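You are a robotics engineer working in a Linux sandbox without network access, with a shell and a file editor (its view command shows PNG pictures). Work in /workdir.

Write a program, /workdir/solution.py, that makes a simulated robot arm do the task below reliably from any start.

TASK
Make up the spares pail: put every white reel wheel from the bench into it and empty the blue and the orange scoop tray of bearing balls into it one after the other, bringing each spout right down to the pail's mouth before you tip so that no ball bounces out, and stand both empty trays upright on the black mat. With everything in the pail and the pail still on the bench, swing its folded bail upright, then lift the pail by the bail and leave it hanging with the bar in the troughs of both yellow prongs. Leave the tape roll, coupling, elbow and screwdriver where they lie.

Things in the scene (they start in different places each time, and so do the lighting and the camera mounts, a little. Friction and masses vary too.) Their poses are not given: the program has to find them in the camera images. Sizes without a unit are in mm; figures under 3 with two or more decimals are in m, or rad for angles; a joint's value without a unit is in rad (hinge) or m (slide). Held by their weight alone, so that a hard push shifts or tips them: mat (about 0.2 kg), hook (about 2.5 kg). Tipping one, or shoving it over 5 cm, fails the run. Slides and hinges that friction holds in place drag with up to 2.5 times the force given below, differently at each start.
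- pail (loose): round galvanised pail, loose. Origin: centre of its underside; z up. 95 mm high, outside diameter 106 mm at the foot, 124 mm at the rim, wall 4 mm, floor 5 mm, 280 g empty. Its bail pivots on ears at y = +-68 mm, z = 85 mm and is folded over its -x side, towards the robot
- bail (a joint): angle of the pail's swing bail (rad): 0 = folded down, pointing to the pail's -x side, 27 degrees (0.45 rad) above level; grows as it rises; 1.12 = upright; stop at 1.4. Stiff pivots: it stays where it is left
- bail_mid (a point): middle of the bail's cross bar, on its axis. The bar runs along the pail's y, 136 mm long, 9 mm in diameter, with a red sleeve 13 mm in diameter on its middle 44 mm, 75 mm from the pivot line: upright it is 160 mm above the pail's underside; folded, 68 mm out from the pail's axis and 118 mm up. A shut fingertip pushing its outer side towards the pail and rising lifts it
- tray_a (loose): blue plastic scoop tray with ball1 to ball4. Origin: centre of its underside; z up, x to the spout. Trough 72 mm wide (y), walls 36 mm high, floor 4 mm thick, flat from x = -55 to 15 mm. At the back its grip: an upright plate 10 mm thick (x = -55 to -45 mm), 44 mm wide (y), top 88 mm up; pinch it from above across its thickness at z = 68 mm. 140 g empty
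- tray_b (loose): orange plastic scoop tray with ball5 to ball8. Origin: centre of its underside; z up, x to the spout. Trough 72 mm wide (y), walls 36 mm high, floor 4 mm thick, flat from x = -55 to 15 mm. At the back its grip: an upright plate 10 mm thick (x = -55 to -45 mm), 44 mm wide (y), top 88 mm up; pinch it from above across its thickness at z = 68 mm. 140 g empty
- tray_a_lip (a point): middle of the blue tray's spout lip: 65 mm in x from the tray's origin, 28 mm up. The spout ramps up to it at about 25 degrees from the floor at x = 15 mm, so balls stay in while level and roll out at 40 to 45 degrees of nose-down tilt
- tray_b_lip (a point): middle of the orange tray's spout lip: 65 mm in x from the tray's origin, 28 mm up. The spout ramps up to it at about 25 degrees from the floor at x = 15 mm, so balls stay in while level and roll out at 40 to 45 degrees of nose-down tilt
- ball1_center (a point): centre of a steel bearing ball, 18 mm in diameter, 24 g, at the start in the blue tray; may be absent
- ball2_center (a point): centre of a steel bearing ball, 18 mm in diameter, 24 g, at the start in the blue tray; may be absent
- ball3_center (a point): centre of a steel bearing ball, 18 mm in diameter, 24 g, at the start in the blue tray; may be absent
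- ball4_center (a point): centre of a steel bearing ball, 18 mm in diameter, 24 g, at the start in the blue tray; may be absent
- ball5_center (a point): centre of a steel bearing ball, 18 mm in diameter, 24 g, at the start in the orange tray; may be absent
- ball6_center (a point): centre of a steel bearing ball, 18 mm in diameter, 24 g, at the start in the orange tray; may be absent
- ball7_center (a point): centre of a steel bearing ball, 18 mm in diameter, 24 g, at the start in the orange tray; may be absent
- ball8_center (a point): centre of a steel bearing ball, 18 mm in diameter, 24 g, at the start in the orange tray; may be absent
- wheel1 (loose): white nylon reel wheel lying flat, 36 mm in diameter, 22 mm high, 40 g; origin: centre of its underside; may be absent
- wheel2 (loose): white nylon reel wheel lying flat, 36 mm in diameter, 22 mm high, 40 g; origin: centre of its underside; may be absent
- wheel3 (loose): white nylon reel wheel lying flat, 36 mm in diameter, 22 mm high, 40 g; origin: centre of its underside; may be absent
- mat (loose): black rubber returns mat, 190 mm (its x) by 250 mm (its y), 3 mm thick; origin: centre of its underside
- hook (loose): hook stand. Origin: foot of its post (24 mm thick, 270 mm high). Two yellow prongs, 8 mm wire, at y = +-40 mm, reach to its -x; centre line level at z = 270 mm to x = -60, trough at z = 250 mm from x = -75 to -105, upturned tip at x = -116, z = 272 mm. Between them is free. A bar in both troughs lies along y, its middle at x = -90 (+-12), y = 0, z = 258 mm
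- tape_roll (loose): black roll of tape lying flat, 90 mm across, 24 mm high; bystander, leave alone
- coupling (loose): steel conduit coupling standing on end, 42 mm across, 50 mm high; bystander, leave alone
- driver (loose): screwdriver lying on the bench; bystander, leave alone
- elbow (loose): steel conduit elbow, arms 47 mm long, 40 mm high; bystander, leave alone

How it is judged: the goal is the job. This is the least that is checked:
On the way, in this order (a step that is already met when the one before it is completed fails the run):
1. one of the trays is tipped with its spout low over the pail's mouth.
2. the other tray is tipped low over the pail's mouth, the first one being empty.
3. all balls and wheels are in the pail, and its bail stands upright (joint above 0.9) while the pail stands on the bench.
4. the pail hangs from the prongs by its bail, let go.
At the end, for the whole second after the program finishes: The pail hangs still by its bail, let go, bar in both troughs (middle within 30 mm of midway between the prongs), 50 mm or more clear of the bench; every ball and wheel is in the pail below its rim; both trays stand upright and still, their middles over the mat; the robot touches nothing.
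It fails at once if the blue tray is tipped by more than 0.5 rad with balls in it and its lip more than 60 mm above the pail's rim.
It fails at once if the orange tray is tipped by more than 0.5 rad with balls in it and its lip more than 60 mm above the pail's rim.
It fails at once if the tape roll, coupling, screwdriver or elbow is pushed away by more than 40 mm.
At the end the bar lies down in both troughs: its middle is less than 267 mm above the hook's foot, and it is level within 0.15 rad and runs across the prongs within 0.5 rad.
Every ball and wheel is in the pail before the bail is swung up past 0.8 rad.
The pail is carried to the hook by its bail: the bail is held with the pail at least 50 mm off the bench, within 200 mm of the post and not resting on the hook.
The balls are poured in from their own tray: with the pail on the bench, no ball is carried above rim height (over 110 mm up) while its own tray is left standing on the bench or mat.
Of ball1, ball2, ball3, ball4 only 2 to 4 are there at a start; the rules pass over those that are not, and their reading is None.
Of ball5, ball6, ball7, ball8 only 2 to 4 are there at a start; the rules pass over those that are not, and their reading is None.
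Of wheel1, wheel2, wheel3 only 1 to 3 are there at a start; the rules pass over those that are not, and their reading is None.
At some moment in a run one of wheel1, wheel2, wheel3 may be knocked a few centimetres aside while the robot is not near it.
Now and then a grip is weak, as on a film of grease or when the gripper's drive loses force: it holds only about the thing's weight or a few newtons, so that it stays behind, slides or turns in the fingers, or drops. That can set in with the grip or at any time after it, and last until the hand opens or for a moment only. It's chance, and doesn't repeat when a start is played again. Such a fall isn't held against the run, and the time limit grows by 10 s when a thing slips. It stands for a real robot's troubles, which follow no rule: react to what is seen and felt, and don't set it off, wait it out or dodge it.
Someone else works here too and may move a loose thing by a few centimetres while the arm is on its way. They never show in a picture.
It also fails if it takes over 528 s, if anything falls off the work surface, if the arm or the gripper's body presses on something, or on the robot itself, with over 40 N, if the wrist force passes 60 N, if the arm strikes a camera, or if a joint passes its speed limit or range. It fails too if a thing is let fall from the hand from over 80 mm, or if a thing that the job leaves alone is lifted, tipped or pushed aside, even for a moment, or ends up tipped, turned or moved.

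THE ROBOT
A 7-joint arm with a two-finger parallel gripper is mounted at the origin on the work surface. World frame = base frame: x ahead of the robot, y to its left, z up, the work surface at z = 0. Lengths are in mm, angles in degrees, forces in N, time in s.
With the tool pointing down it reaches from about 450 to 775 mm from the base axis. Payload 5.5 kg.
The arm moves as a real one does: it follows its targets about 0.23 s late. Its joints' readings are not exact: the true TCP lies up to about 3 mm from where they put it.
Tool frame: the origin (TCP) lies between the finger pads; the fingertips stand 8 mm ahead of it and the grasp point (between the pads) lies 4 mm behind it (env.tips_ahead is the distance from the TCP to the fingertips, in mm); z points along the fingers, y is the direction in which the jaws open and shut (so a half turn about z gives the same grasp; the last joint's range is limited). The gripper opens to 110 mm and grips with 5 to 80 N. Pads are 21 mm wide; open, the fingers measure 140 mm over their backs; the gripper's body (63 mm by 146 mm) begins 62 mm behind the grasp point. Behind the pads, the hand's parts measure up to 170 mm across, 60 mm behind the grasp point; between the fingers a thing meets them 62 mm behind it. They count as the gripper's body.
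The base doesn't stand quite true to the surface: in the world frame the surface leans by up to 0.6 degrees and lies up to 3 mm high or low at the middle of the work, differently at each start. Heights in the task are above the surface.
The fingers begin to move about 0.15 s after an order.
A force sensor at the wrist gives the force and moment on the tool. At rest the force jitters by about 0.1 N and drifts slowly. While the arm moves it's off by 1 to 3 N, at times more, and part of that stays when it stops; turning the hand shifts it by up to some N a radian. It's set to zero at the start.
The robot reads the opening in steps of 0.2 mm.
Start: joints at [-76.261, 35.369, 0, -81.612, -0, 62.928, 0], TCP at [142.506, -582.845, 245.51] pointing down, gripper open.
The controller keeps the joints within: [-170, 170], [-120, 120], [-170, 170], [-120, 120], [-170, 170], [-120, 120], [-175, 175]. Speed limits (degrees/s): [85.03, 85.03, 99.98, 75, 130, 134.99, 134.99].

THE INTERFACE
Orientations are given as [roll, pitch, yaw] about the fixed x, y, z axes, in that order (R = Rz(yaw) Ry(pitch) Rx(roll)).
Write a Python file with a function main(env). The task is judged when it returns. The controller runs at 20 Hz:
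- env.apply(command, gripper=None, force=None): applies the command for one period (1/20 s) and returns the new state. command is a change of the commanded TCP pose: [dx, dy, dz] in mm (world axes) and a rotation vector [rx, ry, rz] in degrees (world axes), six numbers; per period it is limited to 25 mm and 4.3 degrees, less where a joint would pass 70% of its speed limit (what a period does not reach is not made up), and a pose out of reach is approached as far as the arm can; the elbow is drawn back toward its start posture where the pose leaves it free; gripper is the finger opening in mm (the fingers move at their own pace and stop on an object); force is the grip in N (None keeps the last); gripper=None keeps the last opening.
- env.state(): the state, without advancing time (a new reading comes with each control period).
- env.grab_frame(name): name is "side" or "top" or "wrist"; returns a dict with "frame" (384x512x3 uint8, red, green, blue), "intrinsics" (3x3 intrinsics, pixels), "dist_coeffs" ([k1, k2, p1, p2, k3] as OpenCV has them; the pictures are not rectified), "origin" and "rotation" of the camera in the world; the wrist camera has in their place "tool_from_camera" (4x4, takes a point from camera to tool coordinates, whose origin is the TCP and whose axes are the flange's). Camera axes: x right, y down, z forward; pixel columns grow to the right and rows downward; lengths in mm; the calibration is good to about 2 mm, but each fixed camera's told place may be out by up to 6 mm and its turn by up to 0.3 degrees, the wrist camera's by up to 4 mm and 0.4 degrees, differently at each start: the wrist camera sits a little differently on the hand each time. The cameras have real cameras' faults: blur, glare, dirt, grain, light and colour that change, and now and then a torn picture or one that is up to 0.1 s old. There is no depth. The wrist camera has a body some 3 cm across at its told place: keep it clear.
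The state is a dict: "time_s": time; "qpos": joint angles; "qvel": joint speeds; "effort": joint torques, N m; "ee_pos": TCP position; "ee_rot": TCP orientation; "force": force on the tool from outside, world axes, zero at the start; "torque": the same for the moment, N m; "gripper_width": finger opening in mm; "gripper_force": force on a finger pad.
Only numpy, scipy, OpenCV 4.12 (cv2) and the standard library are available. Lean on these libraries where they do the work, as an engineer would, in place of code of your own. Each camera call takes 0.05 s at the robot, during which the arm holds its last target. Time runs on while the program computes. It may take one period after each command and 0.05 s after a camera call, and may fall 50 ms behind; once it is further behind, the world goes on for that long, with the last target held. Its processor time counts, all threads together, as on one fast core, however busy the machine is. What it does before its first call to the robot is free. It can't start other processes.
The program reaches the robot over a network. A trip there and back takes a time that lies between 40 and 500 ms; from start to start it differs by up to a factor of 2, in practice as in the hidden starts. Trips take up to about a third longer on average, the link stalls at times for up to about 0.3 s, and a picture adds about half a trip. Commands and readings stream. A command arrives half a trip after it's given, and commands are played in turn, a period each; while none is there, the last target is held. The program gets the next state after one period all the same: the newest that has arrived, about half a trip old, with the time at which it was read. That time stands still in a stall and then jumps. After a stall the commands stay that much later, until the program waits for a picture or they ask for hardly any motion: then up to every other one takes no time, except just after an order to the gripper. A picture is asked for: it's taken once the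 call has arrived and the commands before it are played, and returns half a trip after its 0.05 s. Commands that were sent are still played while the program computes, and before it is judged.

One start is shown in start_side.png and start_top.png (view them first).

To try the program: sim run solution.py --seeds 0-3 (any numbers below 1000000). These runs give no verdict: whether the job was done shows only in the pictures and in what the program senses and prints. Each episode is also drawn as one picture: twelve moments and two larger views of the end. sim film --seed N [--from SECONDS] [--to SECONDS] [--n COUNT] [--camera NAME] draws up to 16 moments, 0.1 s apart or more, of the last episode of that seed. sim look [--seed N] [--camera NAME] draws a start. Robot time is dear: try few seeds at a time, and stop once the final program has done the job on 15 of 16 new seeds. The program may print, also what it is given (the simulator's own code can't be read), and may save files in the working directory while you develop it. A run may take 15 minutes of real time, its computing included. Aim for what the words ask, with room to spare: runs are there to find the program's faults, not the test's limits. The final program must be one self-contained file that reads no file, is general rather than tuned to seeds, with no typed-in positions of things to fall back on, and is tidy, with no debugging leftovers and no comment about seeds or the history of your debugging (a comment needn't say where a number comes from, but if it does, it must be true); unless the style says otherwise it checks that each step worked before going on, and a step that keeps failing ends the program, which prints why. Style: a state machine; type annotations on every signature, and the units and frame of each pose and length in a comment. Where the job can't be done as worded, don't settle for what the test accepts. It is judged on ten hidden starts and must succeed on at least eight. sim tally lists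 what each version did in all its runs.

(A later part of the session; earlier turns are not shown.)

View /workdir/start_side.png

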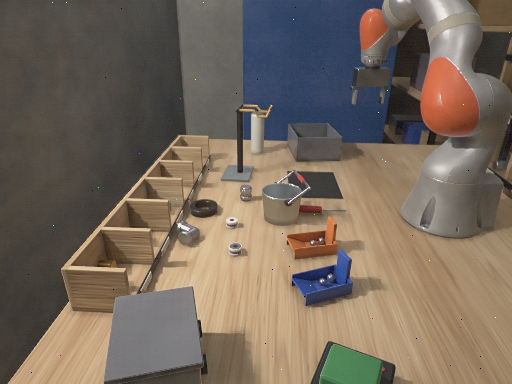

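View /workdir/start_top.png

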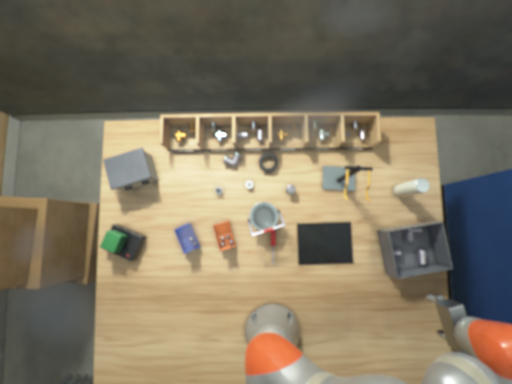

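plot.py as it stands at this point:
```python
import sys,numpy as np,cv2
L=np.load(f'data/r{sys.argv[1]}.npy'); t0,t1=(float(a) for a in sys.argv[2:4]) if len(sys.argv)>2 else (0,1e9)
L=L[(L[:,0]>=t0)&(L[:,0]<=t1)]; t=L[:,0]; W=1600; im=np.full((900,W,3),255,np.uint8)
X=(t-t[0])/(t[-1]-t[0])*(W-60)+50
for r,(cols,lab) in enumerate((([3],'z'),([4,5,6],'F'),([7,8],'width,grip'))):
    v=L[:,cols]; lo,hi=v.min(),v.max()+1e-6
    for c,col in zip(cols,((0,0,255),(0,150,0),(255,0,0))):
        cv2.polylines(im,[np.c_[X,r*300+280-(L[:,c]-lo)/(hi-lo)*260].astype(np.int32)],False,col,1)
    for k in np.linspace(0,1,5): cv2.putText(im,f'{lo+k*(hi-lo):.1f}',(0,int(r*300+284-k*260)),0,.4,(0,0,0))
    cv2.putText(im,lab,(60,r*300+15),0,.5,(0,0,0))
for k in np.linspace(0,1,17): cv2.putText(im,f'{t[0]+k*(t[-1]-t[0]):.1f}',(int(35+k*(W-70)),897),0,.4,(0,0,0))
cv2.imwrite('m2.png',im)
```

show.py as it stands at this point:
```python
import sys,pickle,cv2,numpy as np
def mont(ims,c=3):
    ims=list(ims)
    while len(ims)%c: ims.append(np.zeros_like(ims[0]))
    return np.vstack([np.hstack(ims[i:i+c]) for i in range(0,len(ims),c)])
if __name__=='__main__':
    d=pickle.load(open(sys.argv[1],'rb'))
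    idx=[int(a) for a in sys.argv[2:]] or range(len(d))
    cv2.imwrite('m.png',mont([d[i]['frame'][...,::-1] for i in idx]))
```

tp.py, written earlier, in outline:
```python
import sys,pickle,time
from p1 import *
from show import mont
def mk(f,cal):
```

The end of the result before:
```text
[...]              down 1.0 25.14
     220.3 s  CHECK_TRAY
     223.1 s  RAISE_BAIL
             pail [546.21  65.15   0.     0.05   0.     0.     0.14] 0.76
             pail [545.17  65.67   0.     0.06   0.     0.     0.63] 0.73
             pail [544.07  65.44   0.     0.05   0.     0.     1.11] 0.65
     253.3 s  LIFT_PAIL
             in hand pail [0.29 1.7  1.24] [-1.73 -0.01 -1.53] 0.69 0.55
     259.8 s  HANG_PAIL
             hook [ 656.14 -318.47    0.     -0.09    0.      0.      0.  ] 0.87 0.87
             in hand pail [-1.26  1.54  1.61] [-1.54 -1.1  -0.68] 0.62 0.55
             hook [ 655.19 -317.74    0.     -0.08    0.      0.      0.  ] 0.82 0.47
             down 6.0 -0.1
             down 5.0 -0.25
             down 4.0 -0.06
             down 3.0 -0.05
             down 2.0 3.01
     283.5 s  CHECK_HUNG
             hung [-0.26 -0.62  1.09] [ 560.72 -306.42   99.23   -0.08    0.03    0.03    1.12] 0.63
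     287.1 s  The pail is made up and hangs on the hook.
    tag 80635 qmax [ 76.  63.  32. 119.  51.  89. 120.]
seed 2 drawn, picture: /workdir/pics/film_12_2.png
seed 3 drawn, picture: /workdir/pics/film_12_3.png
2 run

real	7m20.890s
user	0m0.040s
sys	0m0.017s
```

```bash
cd /workdir; python3 plot.py 80635 150 290; python3 - <<'E'
import numpy as np,pickle,cv2
from show import mont
d=pickle.load(open('data/r38438.pkl','rb')); a=[f for f in d if 110<f['state']['time_s']<147]
d=pickle.load(open('data/r80635.pkl','rb')); 
cv2.imwrite('m.png',mont([f['frame'][...,::-1] for f in a[:4]+d[-12:]],4))
E
```

View /workdir/m.png

View /workdir/m2.png

View /workdir/pics/film_12_3.png

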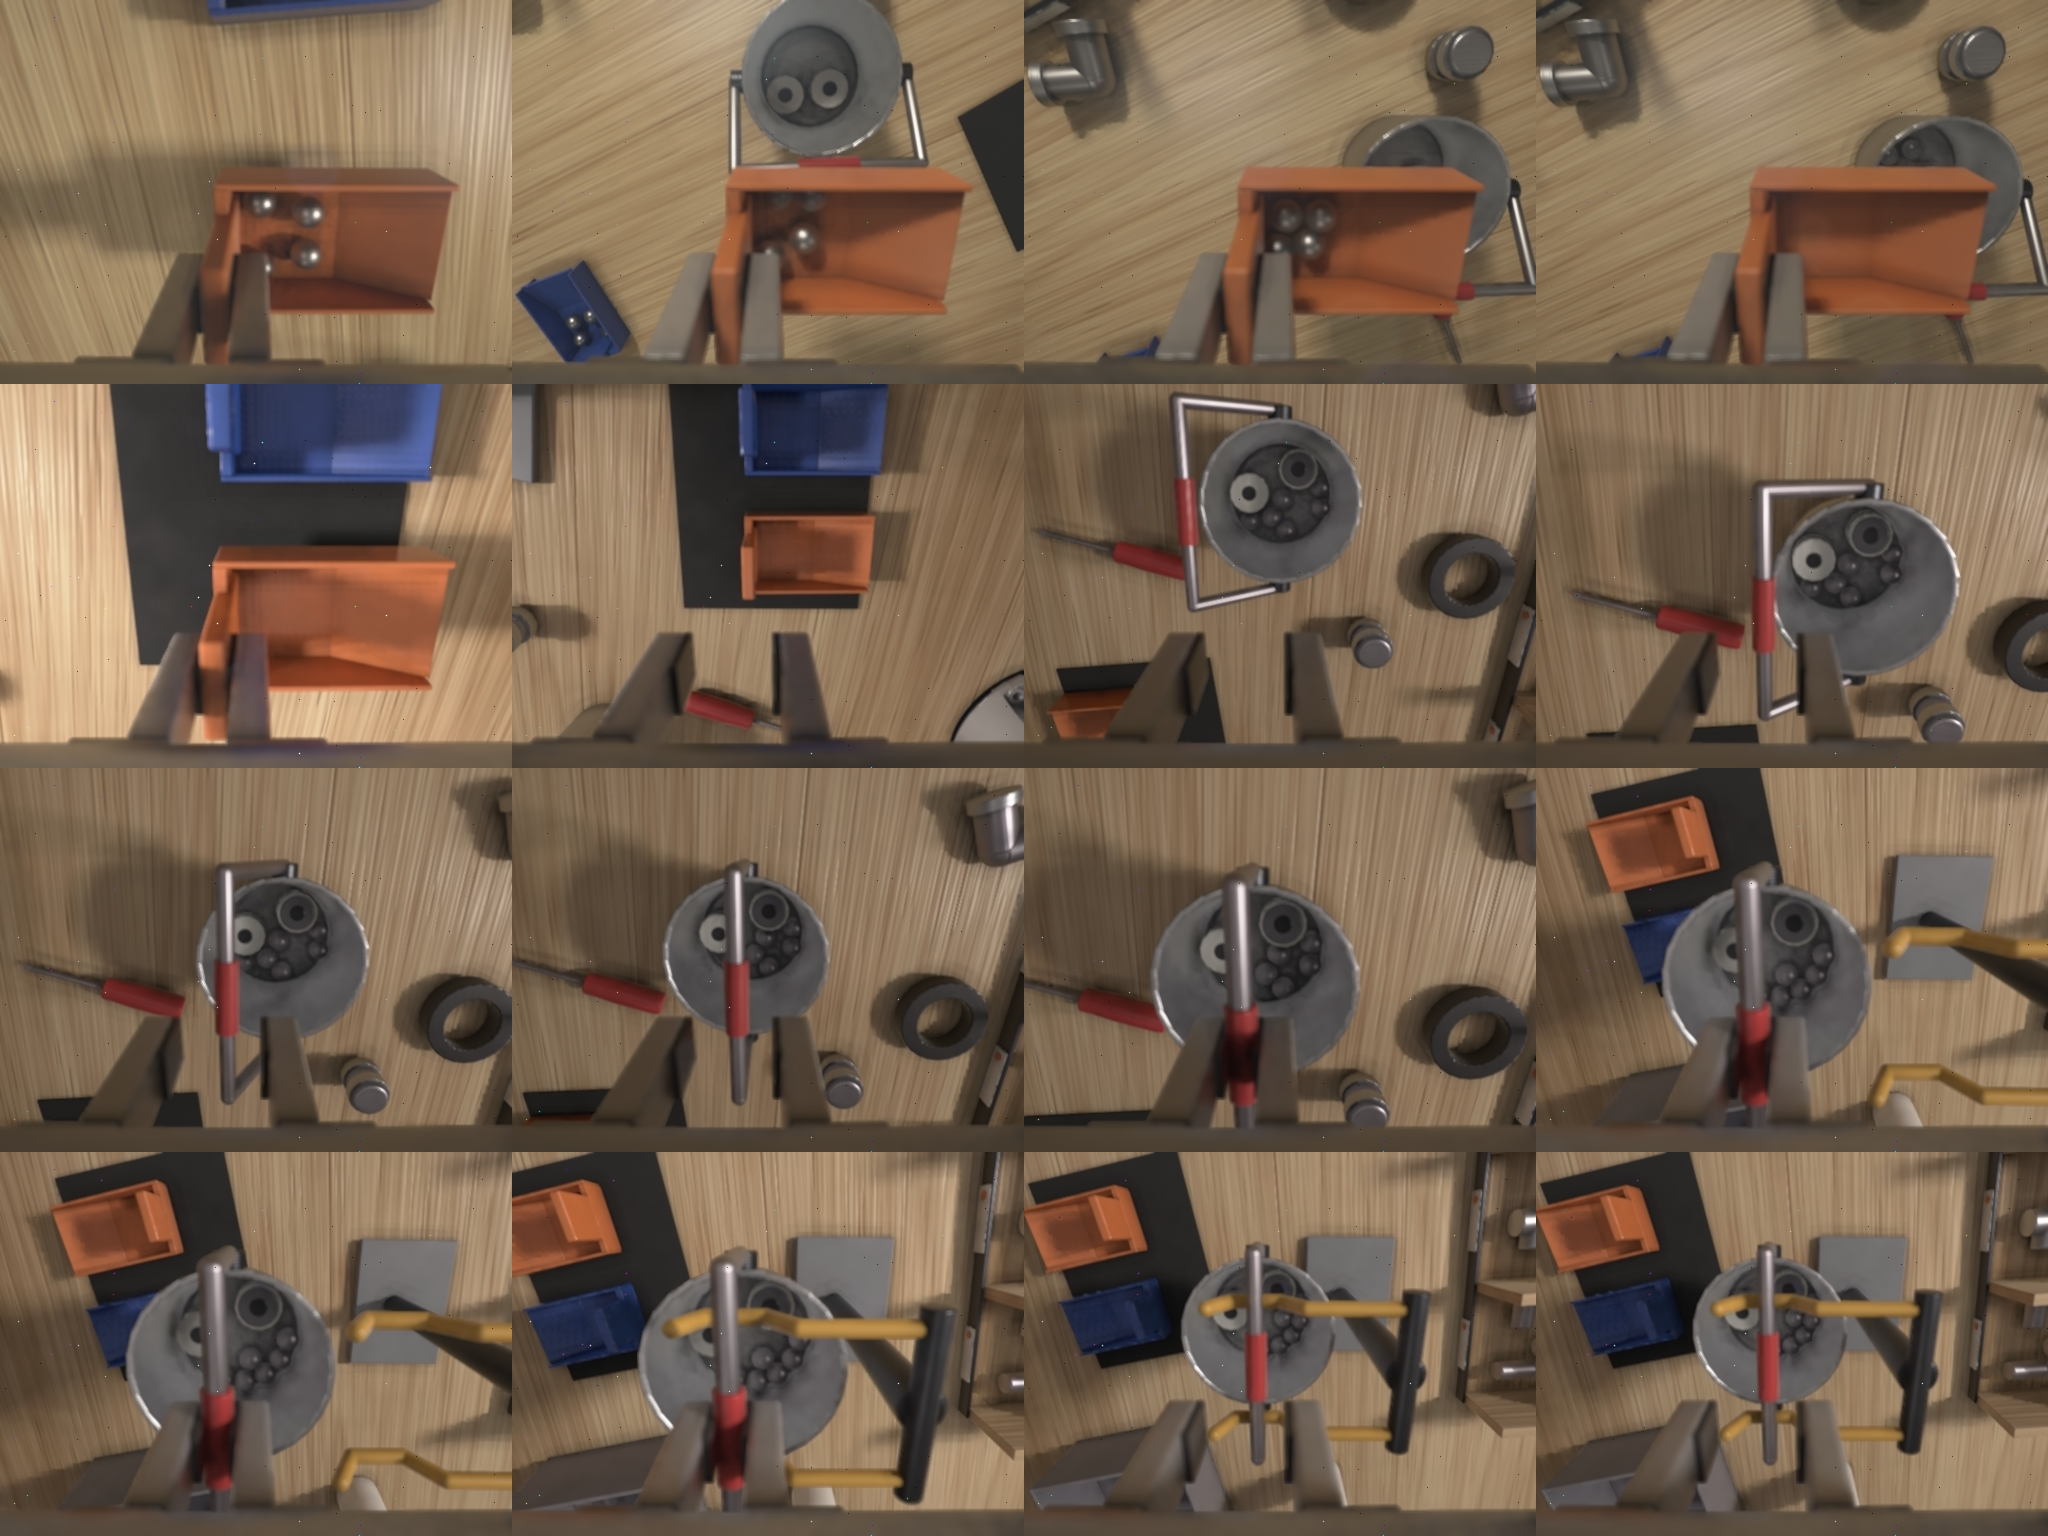

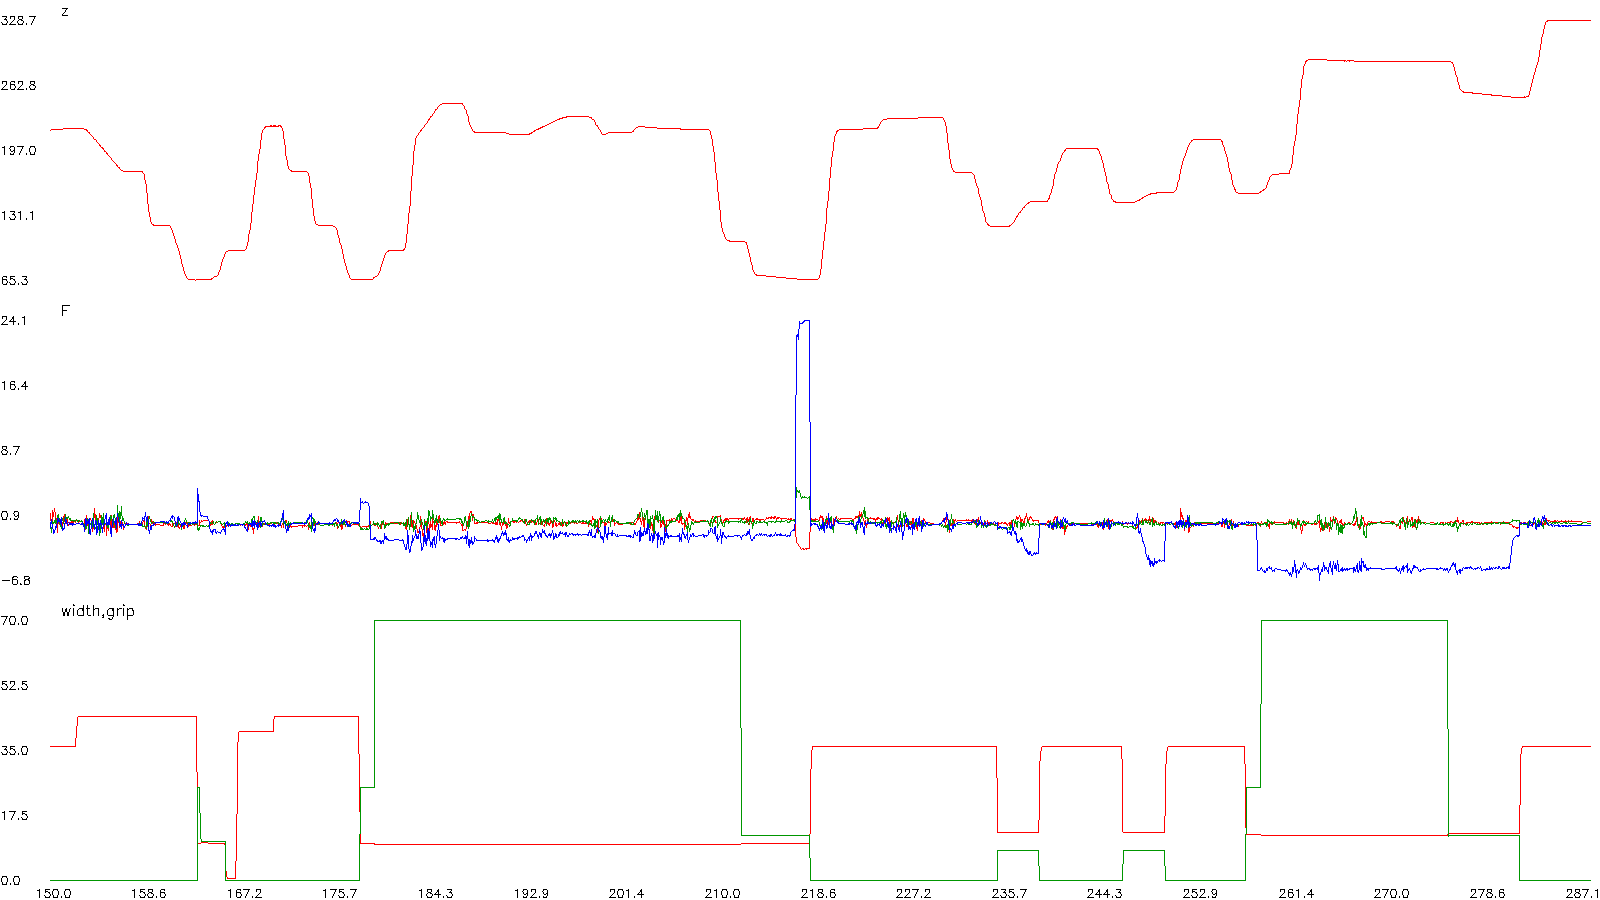

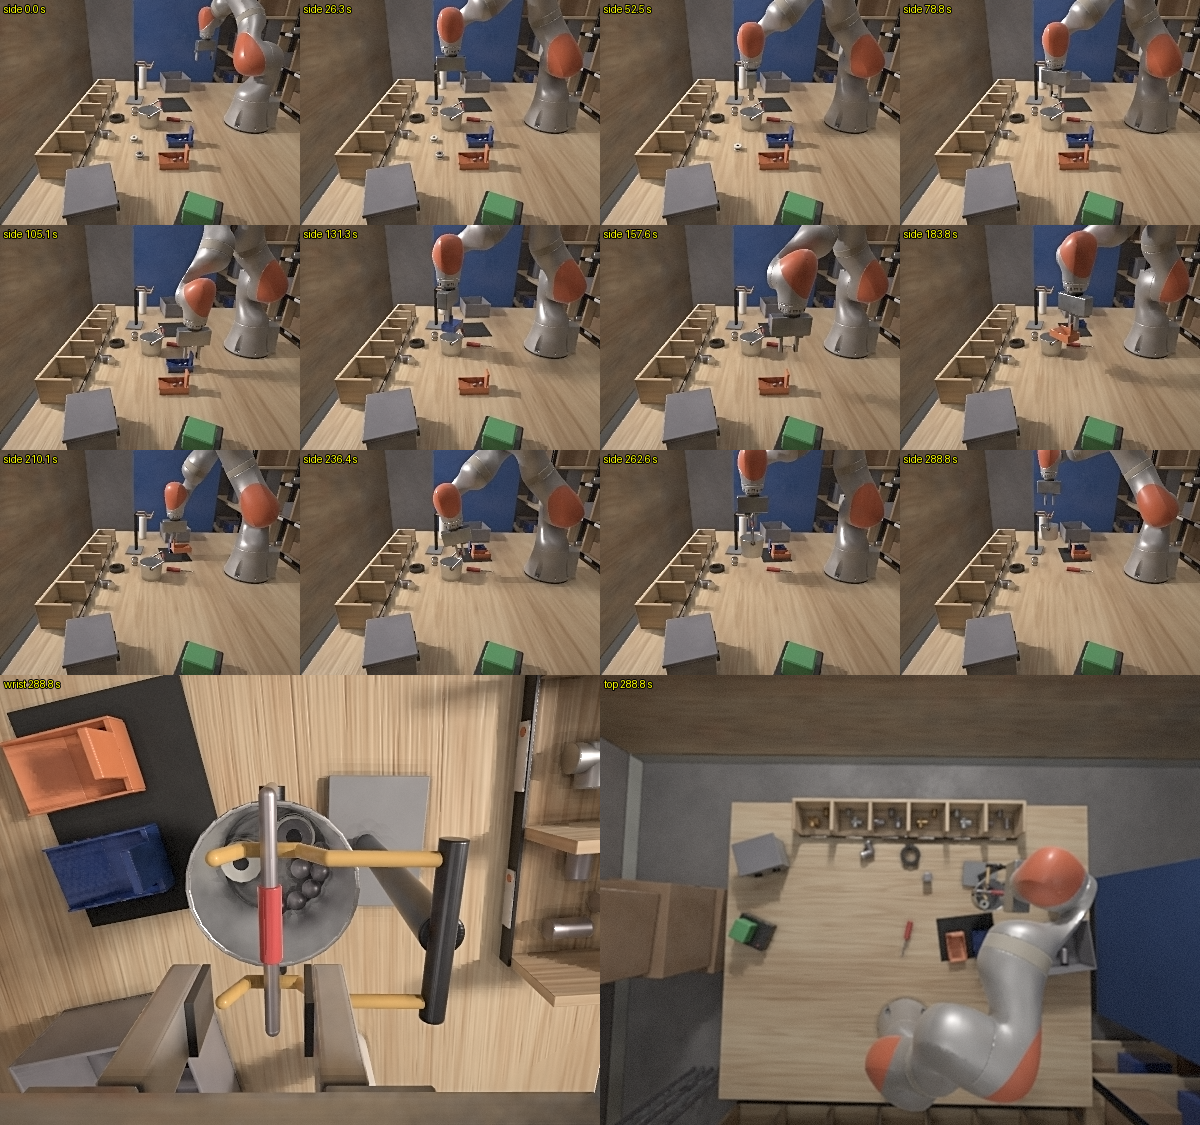

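```bash
cd /workdir; cat > grips.py <<'E'
import sys,glob,numpy as np
for f in (glob.glob('data/r*.npy') if len(sys.argv)<2 else [f'data/r{a}.npy' for a in sys.argv[1:]]):
    L=np.load(f); g=L[:,8]>1; st=np.where(g[1:]&~g[:-1])[0]+1; en=np.r_[np.where(~g[1:]&g[:-1])[0]+1,len(g)]
    out=[]
    for a in st:
        b=en[en>a][0]; F=L[a:b,8].round(); ch=[0]+[i for i in range(1,len(F)) if abs(F[i]-F[i-1])>1]
        odd=not set(F[ch])<={30,25,70,12,9,8,5,60}
        out.append(f"{L[a,0]:.0f}s w{L[a+2,7]:.0f} d{L[b-1,0]-L[a,0]:.0f} "+' '.join(f'{L[a+i,0]-L[a,0]:.1f}:{F[i]:.0f}' for i in ch[:8]) if odd else '.')
    print(f,out)
E
python3 grips.py
cat > t5.py <<'E'
from tp import *
import glob
ims=[]
for fn in sorted(glob.glob('data/r*.pkl')):
  n=0
  for f in pickle.load(open(fn,'rb')):
    if 9<f['state']['gripper_width']<10.6 and n<7:
      v=mk(f,Calibration(f['cal'])); e=v.tool@np.linalg.inv(pointing_down((-50,0,64),-np.pi/2))
      sh=max(TRAYS,key=lambda s:v.paint(s.paint)[200:290,280:400].mean())
      g=Sighting(sh,np.r_[e[:3,3],Rotation.from_matrix(e[:3,:3]).as_euler('xyz')[::-1],0]); n+=1
      c=(v.ratios[1]-v.ratios[0])*(1 if sh is TRAYS[1] else -1)
      im=f['frame'][160:330,200:460,::-1]
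      ims.append(np.vstack([im,cv2.cvtColor(np.clip(128+c*120,0,255).astype(np.uint8),cv2.COLOR_GRAY2BGR)[160:330,200:460]]))
cv2.imwrite('m.png',mont(ims,7))
E
python3 t5.py
```

View /workdir/m.png

```text
data/r87286.npy ['.', '77s w10 d42 0.0:2 0.1:25 1.4:70 35.1:12', '.', '.', '.', '.', '.']
data/r80635.npy ['.', '.', '.', '.', '.', '.', '.', '.']
data/r3377.npy ['47s w35 d11 0.0:31 0.2:24 0.2:22', '.', '.', '.']
data/r38438.npy ['.', '75s w35 d11 0.0:31', '.', '.', '.', '308s w10 d53 0.0:25 0.3:20 0.4:12 0.9:25 1.4:70 44.5:12']
```

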